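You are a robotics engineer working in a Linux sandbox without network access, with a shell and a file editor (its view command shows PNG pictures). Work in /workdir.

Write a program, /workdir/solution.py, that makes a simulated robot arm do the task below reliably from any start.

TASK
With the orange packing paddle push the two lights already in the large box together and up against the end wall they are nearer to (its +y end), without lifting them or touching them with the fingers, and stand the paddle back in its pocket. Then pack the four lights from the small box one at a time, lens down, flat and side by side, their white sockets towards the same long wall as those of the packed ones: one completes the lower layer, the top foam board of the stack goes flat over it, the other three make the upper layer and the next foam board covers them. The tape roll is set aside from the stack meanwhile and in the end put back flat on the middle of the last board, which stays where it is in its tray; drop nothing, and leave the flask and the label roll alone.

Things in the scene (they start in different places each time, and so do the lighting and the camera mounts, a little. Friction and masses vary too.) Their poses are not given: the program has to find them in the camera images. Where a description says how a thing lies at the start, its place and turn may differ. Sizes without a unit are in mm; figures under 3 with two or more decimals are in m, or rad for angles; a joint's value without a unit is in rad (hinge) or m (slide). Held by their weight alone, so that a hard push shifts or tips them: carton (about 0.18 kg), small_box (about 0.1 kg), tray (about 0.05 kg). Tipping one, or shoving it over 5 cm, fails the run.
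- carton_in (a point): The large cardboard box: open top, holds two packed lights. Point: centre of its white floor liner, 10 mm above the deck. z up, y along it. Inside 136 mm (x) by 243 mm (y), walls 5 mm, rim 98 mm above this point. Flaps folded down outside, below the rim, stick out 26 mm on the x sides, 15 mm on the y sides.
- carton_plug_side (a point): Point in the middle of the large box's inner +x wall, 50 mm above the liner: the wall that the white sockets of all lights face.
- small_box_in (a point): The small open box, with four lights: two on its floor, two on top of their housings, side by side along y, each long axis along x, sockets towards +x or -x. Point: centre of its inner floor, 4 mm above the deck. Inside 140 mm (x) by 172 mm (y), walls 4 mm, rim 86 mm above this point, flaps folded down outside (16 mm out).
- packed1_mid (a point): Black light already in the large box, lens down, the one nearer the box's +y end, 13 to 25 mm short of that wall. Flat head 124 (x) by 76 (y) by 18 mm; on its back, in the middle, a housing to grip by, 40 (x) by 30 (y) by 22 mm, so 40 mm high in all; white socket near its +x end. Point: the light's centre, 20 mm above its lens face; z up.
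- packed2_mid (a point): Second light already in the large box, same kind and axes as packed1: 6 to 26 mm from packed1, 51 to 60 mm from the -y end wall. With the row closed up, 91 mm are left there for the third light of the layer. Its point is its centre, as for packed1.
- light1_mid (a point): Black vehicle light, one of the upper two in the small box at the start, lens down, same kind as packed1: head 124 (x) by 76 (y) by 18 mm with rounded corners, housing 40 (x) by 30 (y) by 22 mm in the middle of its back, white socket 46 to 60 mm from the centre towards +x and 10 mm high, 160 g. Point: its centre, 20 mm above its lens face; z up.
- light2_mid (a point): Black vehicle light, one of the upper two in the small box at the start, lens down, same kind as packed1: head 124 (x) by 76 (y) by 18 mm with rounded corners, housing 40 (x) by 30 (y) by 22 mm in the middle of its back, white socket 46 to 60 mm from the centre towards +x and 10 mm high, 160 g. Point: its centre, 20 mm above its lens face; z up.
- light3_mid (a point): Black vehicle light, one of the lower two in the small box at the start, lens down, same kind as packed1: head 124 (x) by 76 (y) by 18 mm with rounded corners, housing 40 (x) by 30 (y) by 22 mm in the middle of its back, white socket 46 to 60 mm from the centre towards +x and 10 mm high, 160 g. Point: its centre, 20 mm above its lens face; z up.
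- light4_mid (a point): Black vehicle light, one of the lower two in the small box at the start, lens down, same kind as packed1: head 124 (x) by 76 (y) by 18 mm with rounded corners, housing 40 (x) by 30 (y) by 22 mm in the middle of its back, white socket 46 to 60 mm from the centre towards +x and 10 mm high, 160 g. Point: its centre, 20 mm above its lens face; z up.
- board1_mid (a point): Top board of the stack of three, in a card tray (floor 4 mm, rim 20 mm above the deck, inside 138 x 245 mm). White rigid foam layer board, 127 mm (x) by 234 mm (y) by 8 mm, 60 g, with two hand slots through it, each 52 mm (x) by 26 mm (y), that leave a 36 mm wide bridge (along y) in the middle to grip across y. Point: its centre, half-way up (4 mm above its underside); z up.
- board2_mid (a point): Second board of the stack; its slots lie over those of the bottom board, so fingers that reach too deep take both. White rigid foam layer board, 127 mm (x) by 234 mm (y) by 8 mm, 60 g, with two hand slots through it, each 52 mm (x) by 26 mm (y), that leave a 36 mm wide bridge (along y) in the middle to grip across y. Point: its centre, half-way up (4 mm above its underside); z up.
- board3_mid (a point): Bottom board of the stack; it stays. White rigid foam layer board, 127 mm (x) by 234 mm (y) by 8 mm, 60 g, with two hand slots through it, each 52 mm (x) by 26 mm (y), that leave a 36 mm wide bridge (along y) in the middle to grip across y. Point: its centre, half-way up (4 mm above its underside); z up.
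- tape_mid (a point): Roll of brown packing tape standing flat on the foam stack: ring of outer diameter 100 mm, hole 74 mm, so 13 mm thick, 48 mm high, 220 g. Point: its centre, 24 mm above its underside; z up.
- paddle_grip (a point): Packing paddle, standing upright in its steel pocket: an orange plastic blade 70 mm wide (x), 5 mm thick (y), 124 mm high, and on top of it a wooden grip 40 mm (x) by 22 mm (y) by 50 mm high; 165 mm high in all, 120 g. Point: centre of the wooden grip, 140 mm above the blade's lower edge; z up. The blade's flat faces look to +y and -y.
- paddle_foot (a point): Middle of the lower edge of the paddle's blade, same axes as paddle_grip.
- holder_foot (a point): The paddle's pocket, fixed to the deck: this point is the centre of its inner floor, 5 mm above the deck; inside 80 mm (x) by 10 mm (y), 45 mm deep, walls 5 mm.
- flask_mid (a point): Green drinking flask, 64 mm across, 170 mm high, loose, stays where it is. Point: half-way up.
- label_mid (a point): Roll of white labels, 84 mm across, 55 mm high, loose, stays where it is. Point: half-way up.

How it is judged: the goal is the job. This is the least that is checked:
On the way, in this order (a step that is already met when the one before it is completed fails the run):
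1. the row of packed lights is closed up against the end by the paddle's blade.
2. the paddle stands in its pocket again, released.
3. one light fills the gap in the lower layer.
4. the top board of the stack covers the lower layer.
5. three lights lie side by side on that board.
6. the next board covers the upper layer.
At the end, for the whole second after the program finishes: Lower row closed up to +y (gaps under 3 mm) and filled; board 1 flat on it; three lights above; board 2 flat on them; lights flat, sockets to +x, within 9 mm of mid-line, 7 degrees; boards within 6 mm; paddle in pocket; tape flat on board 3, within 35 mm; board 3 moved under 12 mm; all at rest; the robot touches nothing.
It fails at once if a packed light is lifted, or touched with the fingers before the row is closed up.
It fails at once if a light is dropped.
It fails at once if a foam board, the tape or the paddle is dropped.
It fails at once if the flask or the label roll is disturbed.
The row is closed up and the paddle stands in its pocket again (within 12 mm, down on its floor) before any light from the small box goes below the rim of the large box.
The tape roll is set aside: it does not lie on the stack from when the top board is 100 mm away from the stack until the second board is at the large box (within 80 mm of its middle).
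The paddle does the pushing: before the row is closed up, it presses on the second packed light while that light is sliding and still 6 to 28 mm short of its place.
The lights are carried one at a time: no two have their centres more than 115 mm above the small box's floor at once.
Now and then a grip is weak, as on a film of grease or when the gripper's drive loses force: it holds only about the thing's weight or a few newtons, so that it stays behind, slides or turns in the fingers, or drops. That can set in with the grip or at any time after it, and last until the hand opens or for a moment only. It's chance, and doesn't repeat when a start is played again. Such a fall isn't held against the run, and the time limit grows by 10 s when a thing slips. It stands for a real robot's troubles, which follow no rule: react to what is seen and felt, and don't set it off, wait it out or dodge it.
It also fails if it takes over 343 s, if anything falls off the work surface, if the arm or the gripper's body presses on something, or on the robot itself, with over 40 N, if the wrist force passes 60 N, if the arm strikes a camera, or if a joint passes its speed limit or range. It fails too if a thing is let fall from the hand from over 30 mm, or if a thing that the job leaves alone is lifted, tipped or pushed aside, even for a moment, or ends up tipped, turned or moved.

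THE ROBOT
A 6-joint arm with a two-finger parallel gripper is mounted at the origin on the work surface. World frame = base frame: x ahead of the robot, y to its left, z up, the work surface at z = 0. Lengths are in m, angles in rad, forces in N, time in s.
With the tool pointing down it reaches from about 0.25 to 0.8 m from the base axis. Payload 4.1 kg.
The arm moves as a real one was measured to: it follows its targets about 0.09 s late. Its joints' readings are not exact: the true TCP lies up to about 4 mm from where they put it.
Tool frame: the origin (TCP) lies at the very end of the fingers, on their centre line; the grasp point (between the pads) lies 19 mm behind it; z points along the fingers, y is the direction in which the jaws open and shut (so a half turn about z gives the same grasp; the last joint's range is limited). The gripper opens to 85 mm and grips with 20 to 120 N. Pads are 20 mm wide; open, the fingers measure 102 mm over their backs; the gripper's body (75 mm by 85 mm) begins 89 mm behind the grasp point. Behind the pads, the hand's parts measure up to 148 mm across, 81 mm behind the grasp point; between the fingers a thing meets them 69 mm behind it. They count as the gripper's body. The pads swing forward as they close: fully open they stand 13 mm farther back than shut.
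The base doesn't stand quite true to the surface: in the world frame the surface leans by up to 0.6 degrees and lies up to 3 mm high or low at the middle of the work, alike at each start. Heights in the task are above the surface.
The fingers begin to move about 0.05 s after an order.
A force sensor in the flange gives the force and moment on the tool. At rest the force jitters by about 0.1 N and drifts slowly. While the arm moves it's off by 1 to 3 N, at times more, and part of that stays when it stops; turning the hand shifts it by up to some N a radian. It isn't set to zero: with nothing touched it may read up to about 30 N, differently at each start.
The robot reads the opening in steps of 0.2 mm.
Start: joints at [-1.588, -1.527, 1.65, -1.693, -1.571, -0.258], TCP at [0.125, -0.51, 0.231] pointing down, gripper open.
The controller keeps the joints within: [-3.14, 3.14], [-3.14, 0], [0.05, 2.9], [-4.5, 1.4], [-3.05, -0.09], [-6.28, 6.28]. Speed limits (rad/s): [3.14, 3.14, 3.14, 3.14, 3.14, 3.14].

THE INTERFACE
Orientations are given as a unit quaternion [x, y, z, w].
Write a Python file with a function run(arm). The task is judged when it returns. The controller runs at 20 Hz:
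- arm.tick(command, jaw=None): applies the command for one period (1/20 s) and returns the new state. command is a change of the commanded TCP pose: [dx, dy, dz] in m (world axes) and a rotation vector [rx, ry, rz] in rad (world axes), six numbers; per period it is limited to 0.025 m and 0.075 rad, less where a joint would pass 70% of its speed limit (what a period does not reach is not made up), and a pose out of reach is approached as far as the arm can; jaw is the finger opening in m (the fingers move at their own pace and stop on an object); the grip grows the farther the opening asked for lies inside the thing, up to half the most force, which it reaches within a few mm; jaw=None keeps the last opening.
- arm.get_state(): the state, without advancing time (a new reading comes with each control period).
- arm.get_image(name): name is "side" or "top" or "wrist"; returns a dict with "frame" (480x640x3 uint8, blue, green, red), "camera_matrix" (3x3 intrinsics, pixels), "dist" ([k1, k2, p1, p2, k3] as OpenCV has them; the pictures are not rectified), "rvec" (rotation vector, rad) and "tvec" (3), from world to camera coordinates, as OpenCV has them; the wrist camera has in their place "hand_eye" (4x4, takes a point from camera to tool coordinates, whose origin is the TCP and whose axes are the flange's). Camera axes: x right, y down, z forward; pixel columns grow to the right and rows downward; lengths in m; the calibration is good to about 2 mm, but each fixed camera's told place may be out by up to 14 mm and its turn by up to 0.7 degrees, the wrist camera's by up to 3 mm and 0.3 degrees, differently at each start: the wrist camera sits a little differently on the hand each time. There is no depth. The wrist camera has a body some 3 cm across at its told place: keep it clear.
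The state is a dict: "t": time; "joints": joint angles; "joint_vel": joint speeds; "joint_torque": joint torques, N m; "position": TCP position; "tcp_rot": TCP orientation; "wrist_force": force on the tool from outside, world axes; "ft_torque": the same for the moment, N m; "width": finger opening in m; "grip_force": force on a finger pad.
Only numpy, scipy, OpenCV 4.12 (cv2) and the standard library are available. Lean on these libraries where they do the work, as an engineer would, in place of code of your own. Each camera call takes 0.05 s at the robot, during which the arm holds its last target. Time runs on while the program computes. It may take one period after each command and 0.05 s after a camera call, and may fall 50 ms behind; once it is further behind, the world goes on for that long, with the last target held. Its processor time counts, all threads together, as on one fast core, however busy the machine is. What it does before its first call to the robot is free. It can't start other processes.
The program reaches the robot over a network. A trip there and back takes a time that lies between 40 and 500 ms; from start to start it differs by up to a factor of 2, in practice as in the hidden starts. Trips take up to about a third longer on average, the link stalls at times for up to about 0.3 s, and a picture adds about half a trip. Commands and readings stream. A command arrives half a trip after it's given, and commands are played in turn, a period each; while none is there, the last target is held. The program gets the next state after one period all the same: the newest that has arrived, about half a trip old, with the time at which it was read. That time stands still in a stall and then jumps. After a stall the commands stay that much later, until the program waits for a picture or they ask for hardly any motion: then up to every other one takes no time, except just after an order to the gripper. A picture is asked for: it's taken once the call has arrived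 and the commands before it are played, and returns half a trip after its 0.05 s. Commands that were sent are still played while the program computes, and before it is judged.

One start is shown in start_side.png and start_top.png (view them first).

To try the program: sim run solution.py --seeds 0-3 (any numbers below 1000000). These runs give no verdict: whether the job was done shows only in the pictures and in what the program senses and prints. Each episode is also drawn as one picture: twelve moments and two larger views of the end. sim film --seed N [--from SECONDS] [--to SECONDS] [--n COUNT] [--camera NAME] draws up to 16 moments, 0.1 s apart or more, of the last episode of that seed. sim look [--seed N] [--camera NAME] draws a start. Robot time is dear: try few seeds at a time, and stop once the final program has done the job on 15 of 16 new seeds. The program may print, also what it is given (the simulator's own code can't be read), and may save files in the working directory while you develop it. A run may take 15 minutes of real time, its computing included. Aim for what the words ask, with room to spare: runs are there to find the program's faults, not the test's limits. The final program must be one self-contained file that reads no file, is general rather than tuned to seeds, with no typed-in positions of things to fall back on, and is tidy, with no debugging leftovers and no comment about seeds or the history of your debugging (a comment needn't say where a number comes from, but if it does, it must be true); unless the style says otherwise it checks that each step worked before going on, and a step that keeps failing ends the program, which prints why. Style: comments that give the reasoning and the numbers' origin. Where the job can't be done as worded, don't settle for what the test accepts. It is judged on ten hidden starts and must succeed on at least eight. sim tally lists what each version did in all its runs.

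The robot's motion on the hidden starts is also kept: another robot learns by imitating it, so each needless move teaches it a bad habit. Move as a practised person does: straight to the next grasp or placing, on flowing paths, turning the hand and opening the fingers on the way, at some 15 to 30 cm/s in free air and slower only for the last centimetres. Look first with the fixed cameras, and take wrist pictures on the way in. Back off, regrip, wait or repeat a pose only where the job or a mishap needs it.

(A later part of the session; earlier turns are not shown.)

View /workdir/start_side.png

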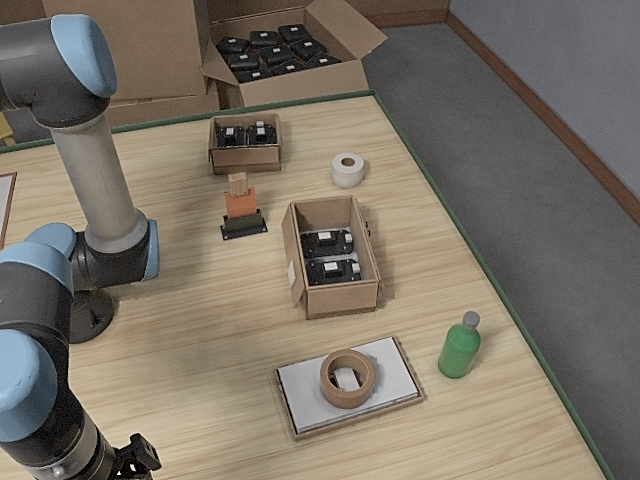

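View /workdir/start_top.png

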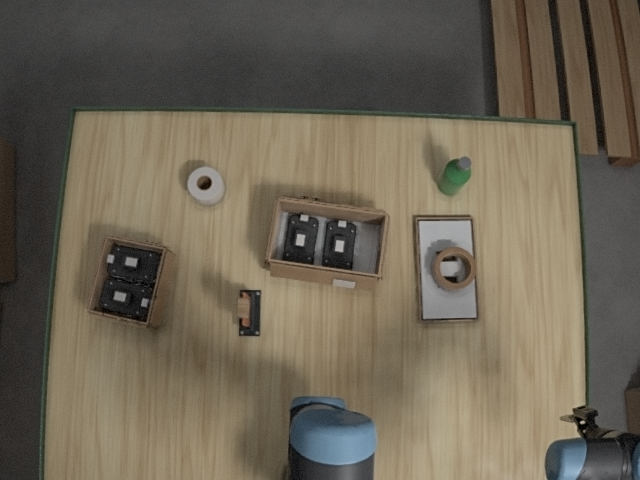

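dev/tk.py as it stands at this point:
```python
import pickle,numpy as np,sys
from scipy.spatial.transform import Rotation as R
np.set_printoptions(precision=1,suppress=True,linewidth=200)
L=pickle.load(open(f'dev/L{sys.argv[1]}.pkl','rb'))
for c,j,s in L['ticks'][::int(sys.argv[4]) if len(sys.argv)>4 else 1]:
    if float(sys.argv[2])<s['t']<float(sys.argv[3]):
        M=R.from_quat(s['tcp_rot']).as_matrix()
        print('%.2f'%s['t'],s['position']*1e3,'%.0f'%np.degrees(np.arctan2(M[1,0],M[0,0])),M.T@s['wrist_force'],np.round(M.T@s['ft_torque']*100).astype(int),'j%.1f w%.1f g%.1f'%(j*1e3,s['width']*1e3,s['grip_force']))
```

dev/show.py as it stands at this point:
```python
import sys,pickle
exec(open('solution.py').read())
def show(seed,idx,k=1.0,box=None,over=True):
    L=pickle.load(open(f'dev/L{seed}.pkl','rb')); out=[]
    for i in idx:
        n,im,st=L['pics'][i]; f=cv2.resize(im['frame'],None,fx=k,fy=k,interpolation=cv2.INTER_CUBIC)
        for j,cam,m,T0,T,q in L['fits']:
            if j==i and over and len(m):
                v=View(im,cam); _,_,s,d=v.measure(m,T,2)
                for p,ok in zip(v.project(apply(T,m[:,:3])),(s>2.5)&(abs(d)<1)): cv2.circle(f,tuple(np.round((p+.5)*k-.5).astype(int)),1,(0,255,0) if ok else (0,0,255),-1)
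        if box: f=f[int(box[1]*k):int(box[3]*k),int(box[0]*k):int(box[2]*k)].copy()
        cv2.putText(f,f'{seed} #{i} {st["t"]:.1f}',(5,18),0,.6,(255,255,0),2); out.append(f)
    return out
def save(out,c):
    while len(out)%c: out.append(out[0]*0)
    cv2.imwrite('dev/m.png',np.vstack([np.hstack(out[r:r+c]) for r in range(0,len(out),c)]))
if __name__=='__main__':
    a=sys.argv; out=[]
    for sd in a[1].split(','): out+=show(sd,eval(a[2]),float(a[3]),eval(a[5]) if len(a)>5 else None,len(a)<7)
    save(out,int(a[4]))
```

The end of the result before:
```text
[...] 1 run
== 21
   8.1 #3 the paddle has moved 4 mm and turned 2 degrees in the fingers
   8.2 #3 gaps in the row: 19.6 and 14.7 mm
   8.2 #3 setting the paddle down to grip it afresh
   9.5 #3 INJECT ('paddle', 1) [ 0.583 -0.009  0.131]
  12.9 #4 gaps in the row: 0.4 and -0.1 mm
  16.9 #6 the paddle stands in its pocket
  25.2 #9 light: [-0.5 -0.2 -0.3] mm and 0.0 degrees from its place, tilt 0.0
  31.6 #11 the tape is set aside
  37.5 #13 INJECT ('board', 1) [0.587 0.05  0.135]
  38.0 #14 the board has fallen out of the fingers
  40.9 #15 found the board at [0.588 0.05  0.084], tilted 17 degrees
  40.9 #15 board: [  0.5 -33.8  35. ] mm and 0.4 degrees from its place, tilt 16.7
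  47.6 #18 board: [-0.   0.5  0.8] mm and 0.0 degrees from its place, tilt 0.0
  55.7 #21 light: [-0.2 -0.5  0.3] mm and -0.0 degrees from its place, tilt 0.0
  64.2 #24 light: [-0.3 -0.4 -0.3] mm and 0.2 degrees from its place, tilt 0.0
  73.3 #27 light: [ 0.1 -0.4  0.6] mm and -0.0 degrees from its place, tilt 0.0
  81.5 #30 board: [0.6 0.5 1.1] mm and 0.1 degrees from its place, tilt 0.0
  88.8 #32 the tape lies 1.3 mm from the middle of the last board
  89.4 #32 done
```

```bash
cd /workdir && python3 dev/tk.py 21 5.0 8.3 | cut -c1-110; echo; python3 dev/tk.py 19 43.9 45.2 | cut -c1-110; echo; python3 dev/tk.py 19 98.6 100.2 | cut -c1-110; python3 dev/show.py 20 "[3,4,5,6,7]" 1 3
```

View /workdir/dev/m.png

```text
5.04 [413.7 174.6 135.9] -4 [-11.5 -10.    0.6] [-21  29   2] j56.0 w55.9 g0.0
5.08 [413.7 174.6 132.6] -4 [-11.6 -10.1   0.8] [-22  29   4] j56.0 w55.9 g0.0
5.14 [413.7 174.6 128.8] -4 [-11.6 -10.8   0.7] [-23  28   3] j56.0 w55.9 g0.0
5.19 [413.7 174.6 126.2] -4 [-11.4 -10.    1.9] [-21  30   3] j56.0 w55.9 g0.0
5.25 [413.7 174.6 123.7] -4 [-12.3  -9.7   1.5] [-23  29   4] j56.0 w55.9 g0.0
5.29 [413.8 174.6 122.4] -4 [-11.5  -8.9   1.4] [-22  30   4] j56.0 w55.9 g0.0
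5.34 [413.8 174.6 121.1] -4 [-11.8  -9.    1. ] [-20  30   3] j50.0 w55.9 g0.0
5.39 [413.8 174.6 120.4] -4 [-12.   -9.8   0.9] [-22  31   3] j44.0 w55.9 g0.0
5.44 [413.8 174.6 120. ] -4 [-12.  -10.1   0.5] [-21  30   3] j38.0 w55.4 g0.0
5.49 [413.8 174.6 119.9] -4 [-11.9  -9.4   0.9] [-21  30   4] j32.0 w49.9 g0.0
5.54 [413.8 174.6 119.8] -4 [-11.8  -9.6   0.9] [-21  31   4] j26.0 w43.9 g0.0
5.60 [413.8 174.6 119.8] -4 [-11.7  -9.4   1. ] [-21  29   4] j22.0 w36.7 g0.0
5.64 [413.8 174.6 119.8] -4 [-11.9  -9.6   1. ] [-21  30   3] j22.0 w31.9 g0.0
5.69 [413.8 174.6 119.8] -4 [-11.8  -9.5   0.8] [-21  30   3] j20.0 w25.9 g0.0
5.74 [413.8 174.6 119.9] -4 [-11.5  -8.2   0.4] [-54  31   2] j18.0 w22.2 g0.7
5.79 [413.8 174.6 120. ] -4 [-12.   -9.4  -3.1] [-10  15   2] j12.0 w21.5 g14.7
5.84 [413.8 174.6 120.2] -4 [-11.8  -8.8  -1.8] [-22  27   4] j12.0 w20.6 g57.7
5.88 [413.8 174.6 120.3] -4 [-12.   -9.5   2.4] [-23  29   4] j12.0 w20.6 g58.7
5.95 [413.8 174.6 120.3] -4 [-11.9  -9.4   1.9] [-22  31   3] j12.0 w20.6 g58.7
5.99 [413.7 174.6 120.4] -4 [-11.8  -9.2   2.4] [-22  31   4] j12.0 w20.6 g58.7
6.05 [413.7 174.6 120.5] -4 [-12.5  -9.    3.1] [-23  30   3] j12.0 w20.6 g58.7
6.10 [413.6 174.6 121.3] -4 [-12.2  -9.7   2.5] [-22  30   4] j12.0 w20.6 g58.7
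6.14 [413.6 174.6 122.5] -4 [-12.4  -9.7   3.1] [-22  31   3] j12.0 w20.6 g58.7
6.20 [413.6 174.5 125.2] -4 [-12.9 -10.2   3.8] [-23  32   4] j12.0 w20.6 g58.7
6.24 [413.6 174.5 128.1] -4 [-13.2  -9.1   3.5] [-23  33   2] j12.0 w20.6 g58.7
6.29 [413.5 174.5 133. ] -4 [-13.1  -9.2   4.4] [-24  33   4] j12.0 w20.6 g58.7
6.34 [413.5 174.5 139.7] -4 [-12.8  -9.4   3.9] [-25  33   5] j12.0 w20.6 g58.7
6.39 [413.6 174.5 148.2] -4 [-13.7 -11.    4.8] [-24  34   3] j12.0 w20.6 g58.7
6.44 [413.7 174.5 158.4] -4 [-12.6  -9.3   3.6] [-23  34   3] j12.0 w20.6 g58.7
6.48 [413.8 174.5 167.8] -4 [-11.3  -9.4   2.9] [-22  31   3] j12.0 w20.6 g58.7
6.55 [414.5 174.  183.3] -4 [-10.   -9.    2.8] [-20  31   5] j12.0 w20.6 g58.7
6.59 [415.2 173.2 192.5] -4 [-10.6 -12.2   2.8] [-19  28   5] j12.0 w20.6 g58.7
6.63 [416.3 172.1 201. ] -4 [-12.3 -10.2   3.7] [-19  27   6] j12.0 w20.6 g58.7
6.69 [418.6 169.7 211.6] -4 [-12.9  -8.7   1.8] [-18  29   3] j12.0 w20.6 g58.7
6.74 [421.1 166.9 219.4] -4 [-13.5  -9.6   2.4] [-18  27   3] j12.0 w20.6 g58.7
6.80 [424.9 162.8 227.1] -4 [-12.8  -9.6   2.2] [-19  28   3] j12.0 w20.6 g58.7
6.84 [428.1 159.2 231.7] -5 [-12.7 -10.3   2.5] [-18  27   3] j12.0 w20.6 g58.7
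6.89 [432.6 154.4 236.2] -5 [-11.8 -11.4   3.1] [-18  28   4] j12.0 w20.6 g58.7
6.94 [437.7 148.8 239.5] -5 [-12.9 -10.7   3.1] [-19  26   2] j12.0 w20.6 g58.7
6.99 [443.4 142.6 241.7] -5 [-13.1 -11.1   3.9] [-17  25   4] j12.0 w20.6 g58.7
7.04 [450.  135.5 242.9] -5 [-11.8 -11.4   3.1] [-15  23   3] j12.0 w20.6 g58.7
7.10 [458.8 126.  243.5] -5 [-13.8 -10.1   4.8] [-15  24   3] j12.0 w20.6 g58.7
7.14 [465.7 118.4 243.6] -5 [-12.  -11.6   5.2] [-17  24   3] j12.0 w20.6 g58.7
7.19 [474.6 108.7 243.6] -5 [-11.6 -11.3   2.3] [-21  30   3] j12.0 w20.6 g58.7
7.24 [483.8  98.8 243.6] -5 [-11.4 -10.3   3.9] [-24  33   4] j12.0 w20.6 g58.7
7.29 [493.   88.7 243.6] -5 [-9.7 -8.3  5.2] [-23  33   3] j12.0 w20.6 g58.7
7.34 [502.3  78.6 243.5] -5 [-11.3  -8.2   2.6] [-23  32   3] j12.0 w20.6 g58.7
7.39 [511.5  68.6 243.5] -5 [-10.5  -8.4   2.6] [-23  31   5] j12.0 w20.6 g58.7
7.39 [511.5  68.6 243.5] -5 [-10.5  -8.4   2.6] [-23  31   5] j12.0 w20.6 g58.7
7.39 [511.5  68.6 243.5] -5 [-10.5  -8.4   2.6] [-23  31   5] j12.0 w20.6 g58.7
7.54 [538.2  39.4 243.4] -6 [-8.6 -6.3  2.7] [-74  89   3] j12.0 w20.6 g58.7
7.59 [542.   35.  243.1] -6 [-14.2 -10.3   2.8] [-4  7  3] j12.0 w20.6 g58.7
7.64 [547.   29.9 243.3] -6 [-13.9 -11.6   2. ] [-2  9  2] j12.0 w20.6 g58.7
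7.69 [554.4  22.  243.4] -6 [-12.1  -9.2   1.7] [-23  31   2] j12.0 w20.6 g58.7
7.74 [561.9  13.8 243.1] -6 [-11.3  -8.8   2.3] [-32  42   3] j12.0 w20.6 g58.7
7.79 [568.5   6.6 242.6] -6 [-12.4  -8.7   2.4] [-35  46   2] j12.0 w20.6 g58.7
7.84 [573.9   0.6 241.8] -6 [-10.7  -9.1   1.3] [-36  47   3] j12.0 w20.6 g58.7
7.89 [577.9  -3.9 241. ] -6 [-11.7  -9.2   2.3] [-37  48   3] j12.0 w20.6 g58.7
7.94 [580.7  -6.9 240. ] -6 [-11.4  -9.4   2.6] [-36  45   2] j12.0 w20.6 g58.7
8.29 [583.1  -9.5 238.4] -6 [-12.4  -9.3   2.5] [-22  33   2] j12.0 w20.6 g58.7

43.91 [ 432.2 -334.7   25.4] 93 [-17.5  -9.2 -17.4] [  8 -18   0] j54.0 w54.1 g0.0
43.94 [ 432.1 -334.7   24.5] 93 [-18.1  -8.9 -17.2] [  8 -19   1] j48.0 w54.1 g0.0
44.01 [ 432.1 -334.7   23.3] 93 [-18.   -8.4 -17.7] [  7 -19   0] j42.0 w54.1 g0.0
44.06 [ 432.2 -334.7   22.8] 93 [-18.2  -8.6 -17.8] [  8 -19   0] j36.0 w54.1 g0.0
44.11 [ 432.2 -334.7   22.7] 93 [-17.8  -8.9 -17.4] [  8 -18   1] j36.0 w48.7 g0.0
44.16 [ 432.2 -334.7   22.7] 93 [-17.5  -8.5 -17.7] [  9 -19   1] j34.0 w42.7 g0.0
44.21 [ 432.2 -334.7   22.7] 93 [-17.5  -7.1 -18.3] [-25 -14   0] j32.0 w36.7 g0.3
44.25 [ 432.2 -334.7   22.8] 93 [-17.5  -8.6 -17.8] [  8 -19   0] j26.0 w36.0 g0.0
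44.30 [ 432.3 -334.8   23.1] 93 [-17.6  -8.5 -17.9] [  7 -19   0] j26.0 w34.4 g18.0
44.36 [ 432.3 -334.9   23.3] 93 [-18.   -8.5 -18. ] [  7 -21   0] j26.0 w32.8 g37.0
44.40 [ 432.4 -335.    23.6] 93 [-18.   -8.3 -22.3] [ 9 -5  1] j26.0 w30.7 g61.2
44.46 [ 432.4 -335.    23.6] 93 [-18.   -8.5 -21.6] [  9 -17  -1] j26.0 w30.7 g61.0
44.51 [ 432.4 -335.    23.6] 93 [-17.9  -8.3 -21.3] [  6 -19   1] j26.0 w30.7 g61.0
44.55 [ 432.4 -335.    23.6] 93 [-18.2  -8.3 -17.7] [  4 -25   1] j26.0 w31.4 g56.0
44.60 [ 432.2 -334.8   23.4] 93 [-17.9  -8.4 -16.8] [  8 -18   0] j26.0 w35.3 g7.1
44.66 [ 432.1 -334.7   23.9] 93 [-17.7  -8.8 -17.4] [  7 -19   0] j26.0 w36.0 g0.8
44.70 [ 432.1 -334.7   24.8] 93 [-17.3  -8.3 -17.7] [ 11 -17   0] j26.0 w36.0 g0.8
44.76 [ 432.2 -334.7   26.3] 93 [-17.9  -8.6 -17. ] [ 10 -18   1] j26.0 w35.8 g1.4
44.81 [ 432.2 -334.8   27.3] 93 [-18.   -8.4 -17.8] [ 10 -18   1] j26.0 w35.8 g1.5
45.06 [ 432.3 -334.9   28.5] 93 [-17.9  -8.2 -19.8] [  8 -19  -1] j48.0 w26.1 g1.3
45.11 [ 432.3 -334.9   28.5] 93 [-17.9  -8.4 -19.5] [  6 -19   0] j48.0 w26.1 g1.3
45.15 [ 432.3 -334.9   28.5] 93 [-17.9  -8.3 -19.9] [  5 -20   0] j48.0 w26.1 g1.3

98.62 [ 468.3 -452.2   20.5] 3 [ -7.2  17.2 -16.3] [  1   5 -37] j4.0 w11.1 g47.7
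98.67 [ 468.2 -452.1   20.5] 3 [ -7.8  17.  -16.2] [  3   4 -37] j4.0 w10.4 g56.6
98.71 [ 468.2 -452.1   20.5] 3 [ -6.2  16.7 -16.6] [  4  37 -44] j4.0 w10.4 g59.7
98.77 [ 468.3 -452.2   20.7] 3 [ -7.3  16.9 -17.4] [-11  13 -42] j4.0 w10.4 g58.1
98.82 [ 468.3 -452.3   20.7] 3 [ -8.2  16.8 -19.3] [  6 -19 -44] j4.0 w10.4 g56.2
98.87 [ 468.3 -452.3   20.7] 3 [ -6.5  16.6 -17.4] [ 8 11 -4] j4.0 w11.3 g17.5
98.92 [ 468.1 -452.3   20.7] 3 [ -8.7  16.8 -17.6] [ -5 -28 -29] j4.0 w11.3 g14.3
98.96 [ 468.2 -452.3   20.7] 3 [ -8.7  16.9 -18.5] [  3 -32 -29] j4.0 w11.1 g17.8
99.02 [ 468.2 -452.3   20.7] 3 [ -9.   16.5 -18.8] [ 14 -40 -29] j4.0 w10.4 g30.6
99.07 [ 468.2 -452.3   20.7] 3 [ -8.9  16.2 -19.1] [ 12 -38 -29] j4.0 w10.2 g32.9
99.12 [ 468.2 -452.3   20.7] 3 [ -9.1  16.5 -18.9] [ 11 -37 -30] j4.0 w10.2 g33.0
99.16 [ 468.2 -452.3   20.7] 3 [ -9.   16.6 -19.1] [ 12 -38 -29] j20.0 w10.2 g33.0
99.21 [ 468.2 -452.3   20.7] 3 [ -8.8  16.3 -18.7] [ 12 -37 -30] j20.0 w10.2 g33.0
99.26 [ 468.2 -452.3   20.7] 3 [ -8.8  16.4 -18.6] [ 12 -38 -30] j20.0 w10.2 g33.0
99.32 [ 468.1 -452.2   20.7] 3 [ -8.   16.9 -17.2] [ 19 -20 -28] j20.0 w16.2 g0.0
99.37 [ 468.1 -452.2   20.6] 3 [ -8.4  16.5 -17.1] [ 19 -20 -29] j20.0 w19.9 g0.0
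99.42 [ 468.1 -452.2   20.6] 3 [ -8.1  16.7 -17.5] [ 18 -20 -29] j14.0 w20.1 g0.0
99.47 [ 468.1 -452.2   20.6] 3 [ -8.4  16.5 -17. ] [ 18 -21 -29] j14.0 w20.1 g0.0
99.52 [ 468.1 -452.2   20.6] 3 [ -8.1  16.7 -17.3] [ 17 -21 -30] j12.0 w20.1 g0.0
99.56 [ 468.1 -452.2   20.6] 3 [ -8.5  17.1 -17.2] [ 18 -21 -29] j10.0 w15.5 g0.0
99.61 [ 468.1 -452.2   20.7] 3 [ -8.5  16.6 -17. ] [ 19 -21 -30] j4.0 w14.1 g0.0
99.66 [ 468.1 -452.2   20.8] 3 [ -8.4  17.2 -16.5] [  8 -19 -30] j4.0 w12.2 g1.0
99.71 [ 468.1 -452.2   21. ] 3 [ -8.3  16.8 -17. ] [  6 -25 -29] j4.0 w10.6 g25.7
99.76 [ 468.1 -452.2   21.2] 3 [ -8.4  16.4 -17.2] [ 16 -28 -29] j4.0 w8.5 g59.7
99.82 [ 468.1 -452.2   21.2] 3 [ -8.4  16.5 -16.7] [ 12 -23 -29] j4.0 w8.5 g59.5
99.86 [ 468.1 -452.2   21.2] 3 [ -8.3  16.5 -17.5] [ 13 -23 -30] j4.0 w8.5 g59.5
99.92 [ 468.1 -452.2   21.2] 3 [ -8.4  16.3 -17. ] [ 13 -23 -29] j4.0 w8.5 g59.5
99.96 [ 468.1 -452.2   21.2] 3 [ -8.3  17.  -16.2] [ -3 -20 -30] j4.0 w8.5 g59.5
100.02 [ 468.1 -452.1   21.7] 3 [ -7.9  16.9 -14.2] [ 20 -18 -30] j4.0 w8.5 g59.2
100.07 [ 468.  -451.9   22.8] 3 [ -8.   17.2 -13.5] [ 31 -20 -29] j4.0 w8.5 g59.2
100.11 [ 467.9 -451.8   24.4] 3 [ -7.9  17.2 -13.4] [ 29 -19 -30] j4.0 w8.5 g59.2
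100.17 [ 467.9 -451.8   28. ] 3 [ -8.1  16.8 -12.5] [ 30 -20 -29] j4.0 w8.5 g59.2
```

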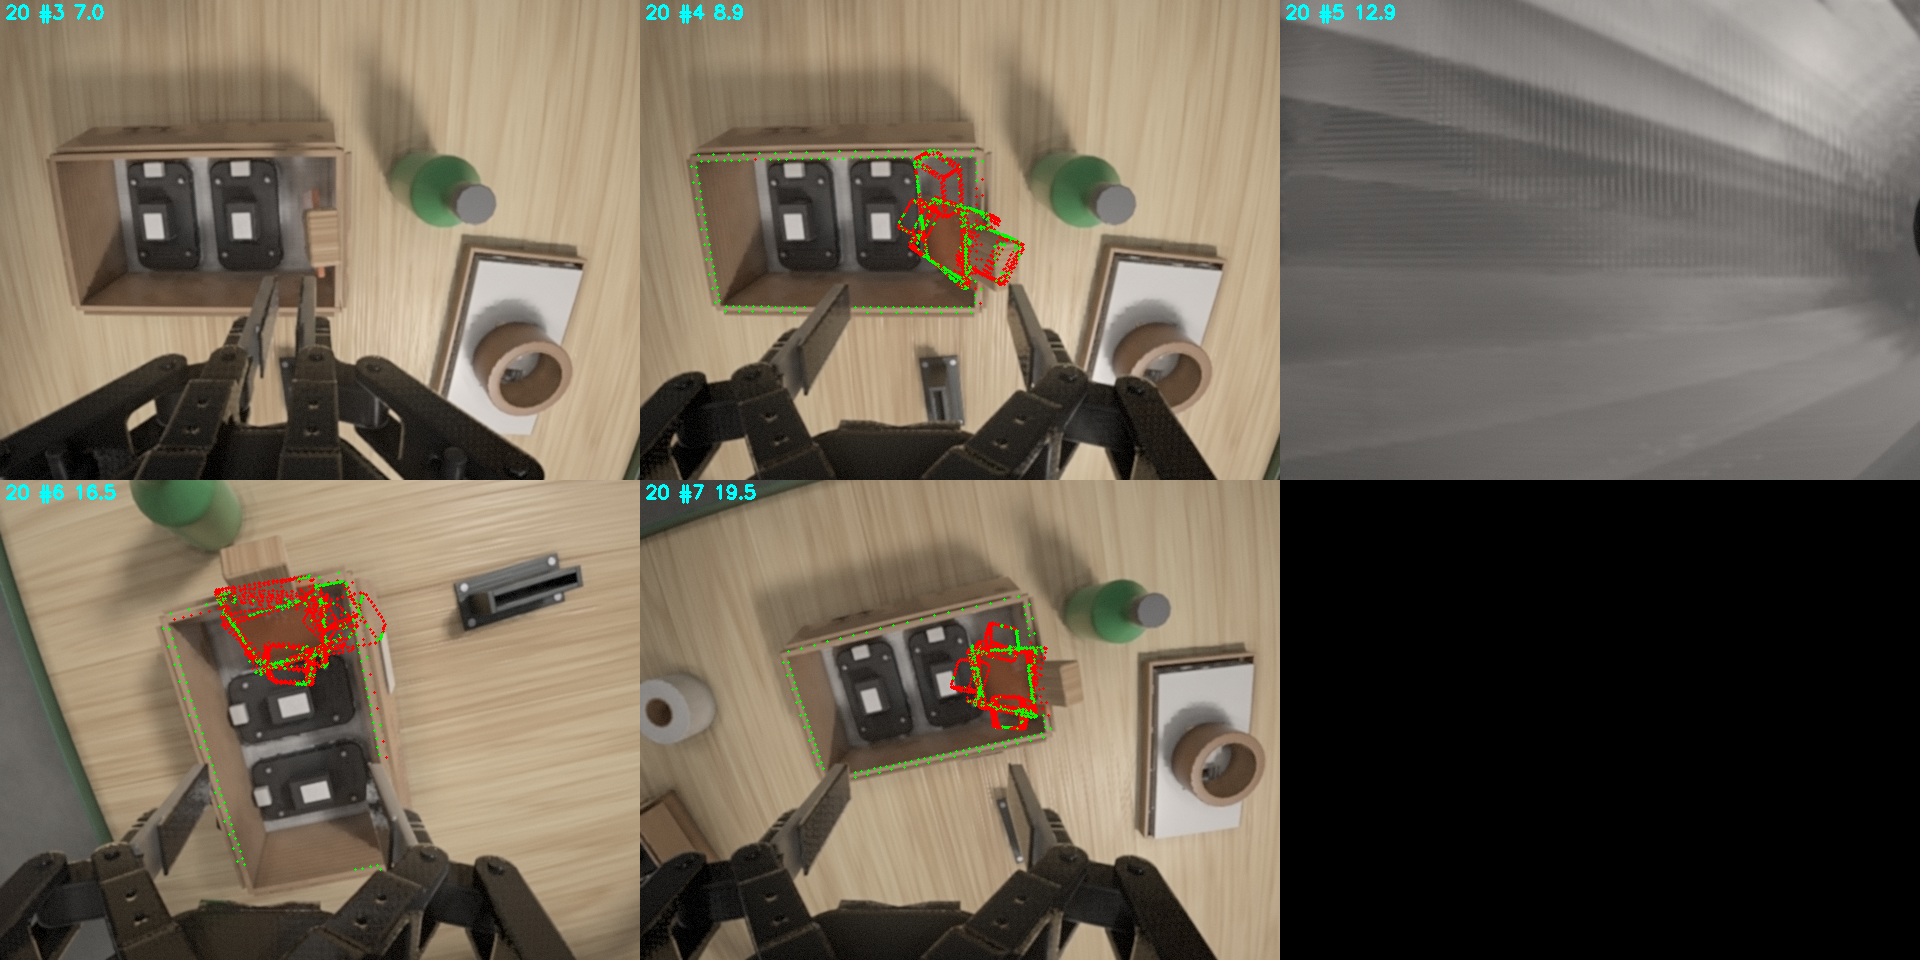

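```bash
cd /workdir && sim film --seed 20 --from 9.5 --to 15.5 --n 12 --camera side; python3 - <<'E'
import pickle,numpy as np
from scipy.spatial.transform import Rotation as R
np.set_printoptions(precision=3,suppress=True,linewidth=200)
L=pickle.load(open('dev/L20.pkl','rb'))
def fk(q):
    d=[.1625,0,0,.1333,.0997,.0996];a=[0,-.425,-.3922,0,0,0];al=[np.pi/2,0,0,np.pi/2,-np.pi/2,0]
    T=np.eye(4);out=[]
    for i in range(6):
        c,s,ca,sa=np.cos(q[i]),np.sin(q[i]),np.cos(al[i]),np.sin(al[i])
        T=T@np.array([[c,-s*ca,s*sa,a[i]*c],[s,c*ca,-c*sa,a[i]*s],[0,sa,ca,d[i]],[0,0,0,1]]);out.append(T)
    return out
for c,j,s in L['ticks'][::12]:
    M=R.from_quat(s['tcp_rot']).as_matrix(); F=np.diag([-1,-1,1,1])@fk(s['joints'])[-1]
    print('%.1f'%s['t'],np.array(s['joints']),s['position'],M[:,2],F[:3,:3].T@(s['position']-F[:3,3]))
E
```

View /workdir/pics/part_2_20.png

```text
picture: /workdir/pics/part_2_20.png
0.6 [-1.588 -1.527  1.65  -1.693 -1.571 -0.258] [ 0.125 -0.51   0.231] [-0.  0. -1.] [-0.001 -0.     0.208]
1.1 [-1.503 -1.623  1.683 -1.63  -1.571 -0.385] [ 0.165 -0.459  0.256] [-0. -0. -1.] [-0.001 -0.     0.208]
1.8 [-1.208 -1.783  1.818 -1.606 -1.571 -0.633] [ 0.268 -0.328  0.256] [ 0. -0. -1.] [-0.001 -0.     0.208]
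2.4 [-0.847 -1.798  1.836 -1.608 -1.57  -0.772] [ 0.363 -0.208  0.254] [ 0.  0. -1.] [-0.    -0.001  0.208]
3.2 [-0.715 -1.754  1.942 -1.759 -1.571 -0.815] [ 0.396 -0.166  0.199] [-0. -0. -1.] [-0.    -0.001  0.208]
3.8 [-0.687 -1.731  2.044 -1.883 -1.571 -0.79 ] [ 0.398 -0.153  0.154] [ 0.  0. -1.] [-0.    -0.001  0.208]
4.4 [-0.687 -1.7    2.109 -1.98  -1.571 -0.79 ] [ 0.398 -0.153  0.12 ] [-0.  0. -1.] [-0.    -0.001  0.208]
5.0 [-0.687 -1.7    2.108 -1.978 -1.571 -0.79 ] [ 0.398 -0.153  0.121] [-0.  0. -1.] [-0.    -0.001  0.208]
5.6 [-0.682 -1.753  1.934 -1.753 -1.571 -0.783] [ 0.402 -0.154  0.202] [ 0. -0. -1.] [-0.    -0.001  0.208]
6.2 [-0.556 -1.525  1.615 -1.661 -1.571 -0.619] [ 0.504 -0.155  0.244] [-0.  0. -1.] [-0.001 -0.     0.208]
6.8 [-0.448 -1.206  1.233 -1.598 -1.571 -0.459] [ 0.638 -0.158  0.241] [-0.  0. -1.] [-0.001 -0.     0.208]
7.6 [-0.445 -1.194  1.209 -1.585 -1.571 -0.454] [ 0.643 -0.158  0.244] [-0.001  0.    -1.   ] [-0.001 -0.     0.208]
8.2 [-0.445 -1.194  1.215 -1.59  -1.571 -0.454] [ 0.643 -0.158  0.242] [-0.001  0.    -1.   ] [-0.001 -0.     0.208]
9.8 [-0.445 -1.194  1.218 -1.595 -1.571 -0.454] [ 0.643 -0.158  0.24 ] [ 0. -0. -1.] [-0.001 -0.     0.208]
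10.4 [-0.326 -1.149  1.11  -1.496 -1.799 -0.082] [ 0.641 -0.149  0.262] [-0.106 -0.203 -0.973] [-0.001 -0.     0.208]
11.0 [-0.123 -1.     0.981 -1.267 -2.213  0.711] [ 0.637 -0.13   0.263] [-0.296 -0.567 -0.769] [-0.     0.     0.208]
11.6 [ 0.006 -0.775  0.773 -0.759 -2.51   1.664] [ 0.633 -0.111  0.263] [-0.423 -0.809 -0.407] [0.    0.    0.208]
12.2 [ 0.057 -0.433  0.403 -0.015 -2.604  2.71 ] [ 0.631 -0.095  0.246] [-0.462 -0.887 -0.023] [0.001 0.    0.208]
13.3 [ 0.061 -0.29   0.362  0.097 -2.594  3.012] [ 0.63  -0.091  0.185] [-0.46  -0.884  0.088] [ 0.001 -0.     0.208]
13.9 [ 0.061 -0.295  0.34   0.124 -2.594  3.012] [ 0.63  -0.091  0.197] [-0.46  -0.884  0.088] [ 0.001 -0.     0.208]
14.5 [ 0.051 -0.649  0.754 -0.593 -2.553  2.451] [ 0.629 -0.091  0.21 ] [-0.448 -0.855 -0.26 ] [0.    0.    0.208]
15.1 [-0.07  -1.002  1.11  -1.356 -2.197  1.813] [ 0.629 -0.091  0.21 ] [-0.297 -0.567 -0.768] [0.    0.    0.208]
15.7 [-0.319 -1.233  1.348 -1.673 -1.645  1.458] [ 0.63  -0.091  0.21 ] [-0.035 -0.067 -0.997] [-0.     0.001  0.208]
17.1 [-0.355 -1.252  1.375 -1.694 -1.571  1.421] [ 0.63  -0.091  0.21 ] [-0. -0. -1.] [-0.     0.001  0.208]
17.7 [-0.355 -1.259  1.225 -1.537 -1.571  1.346] [ 0.63  -0.091  0.273] [ 0. -0. -1.] [-0.     0.001  0.208]
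18.3 [-0.355 -1.254  1.148 -1.464 -1.571  0.87 ] [ 0.63  -0.091  0.3  ] [ 0. -0. -1.] [-0.001  0.     0.208]
18.9 [-0.355 -1.255  1.148 -1.464 -1.571  0.189] [ 0.63  -0.091  0.3  ] [ 0. -0. -1.] [-0.001  0.     0.208]
```

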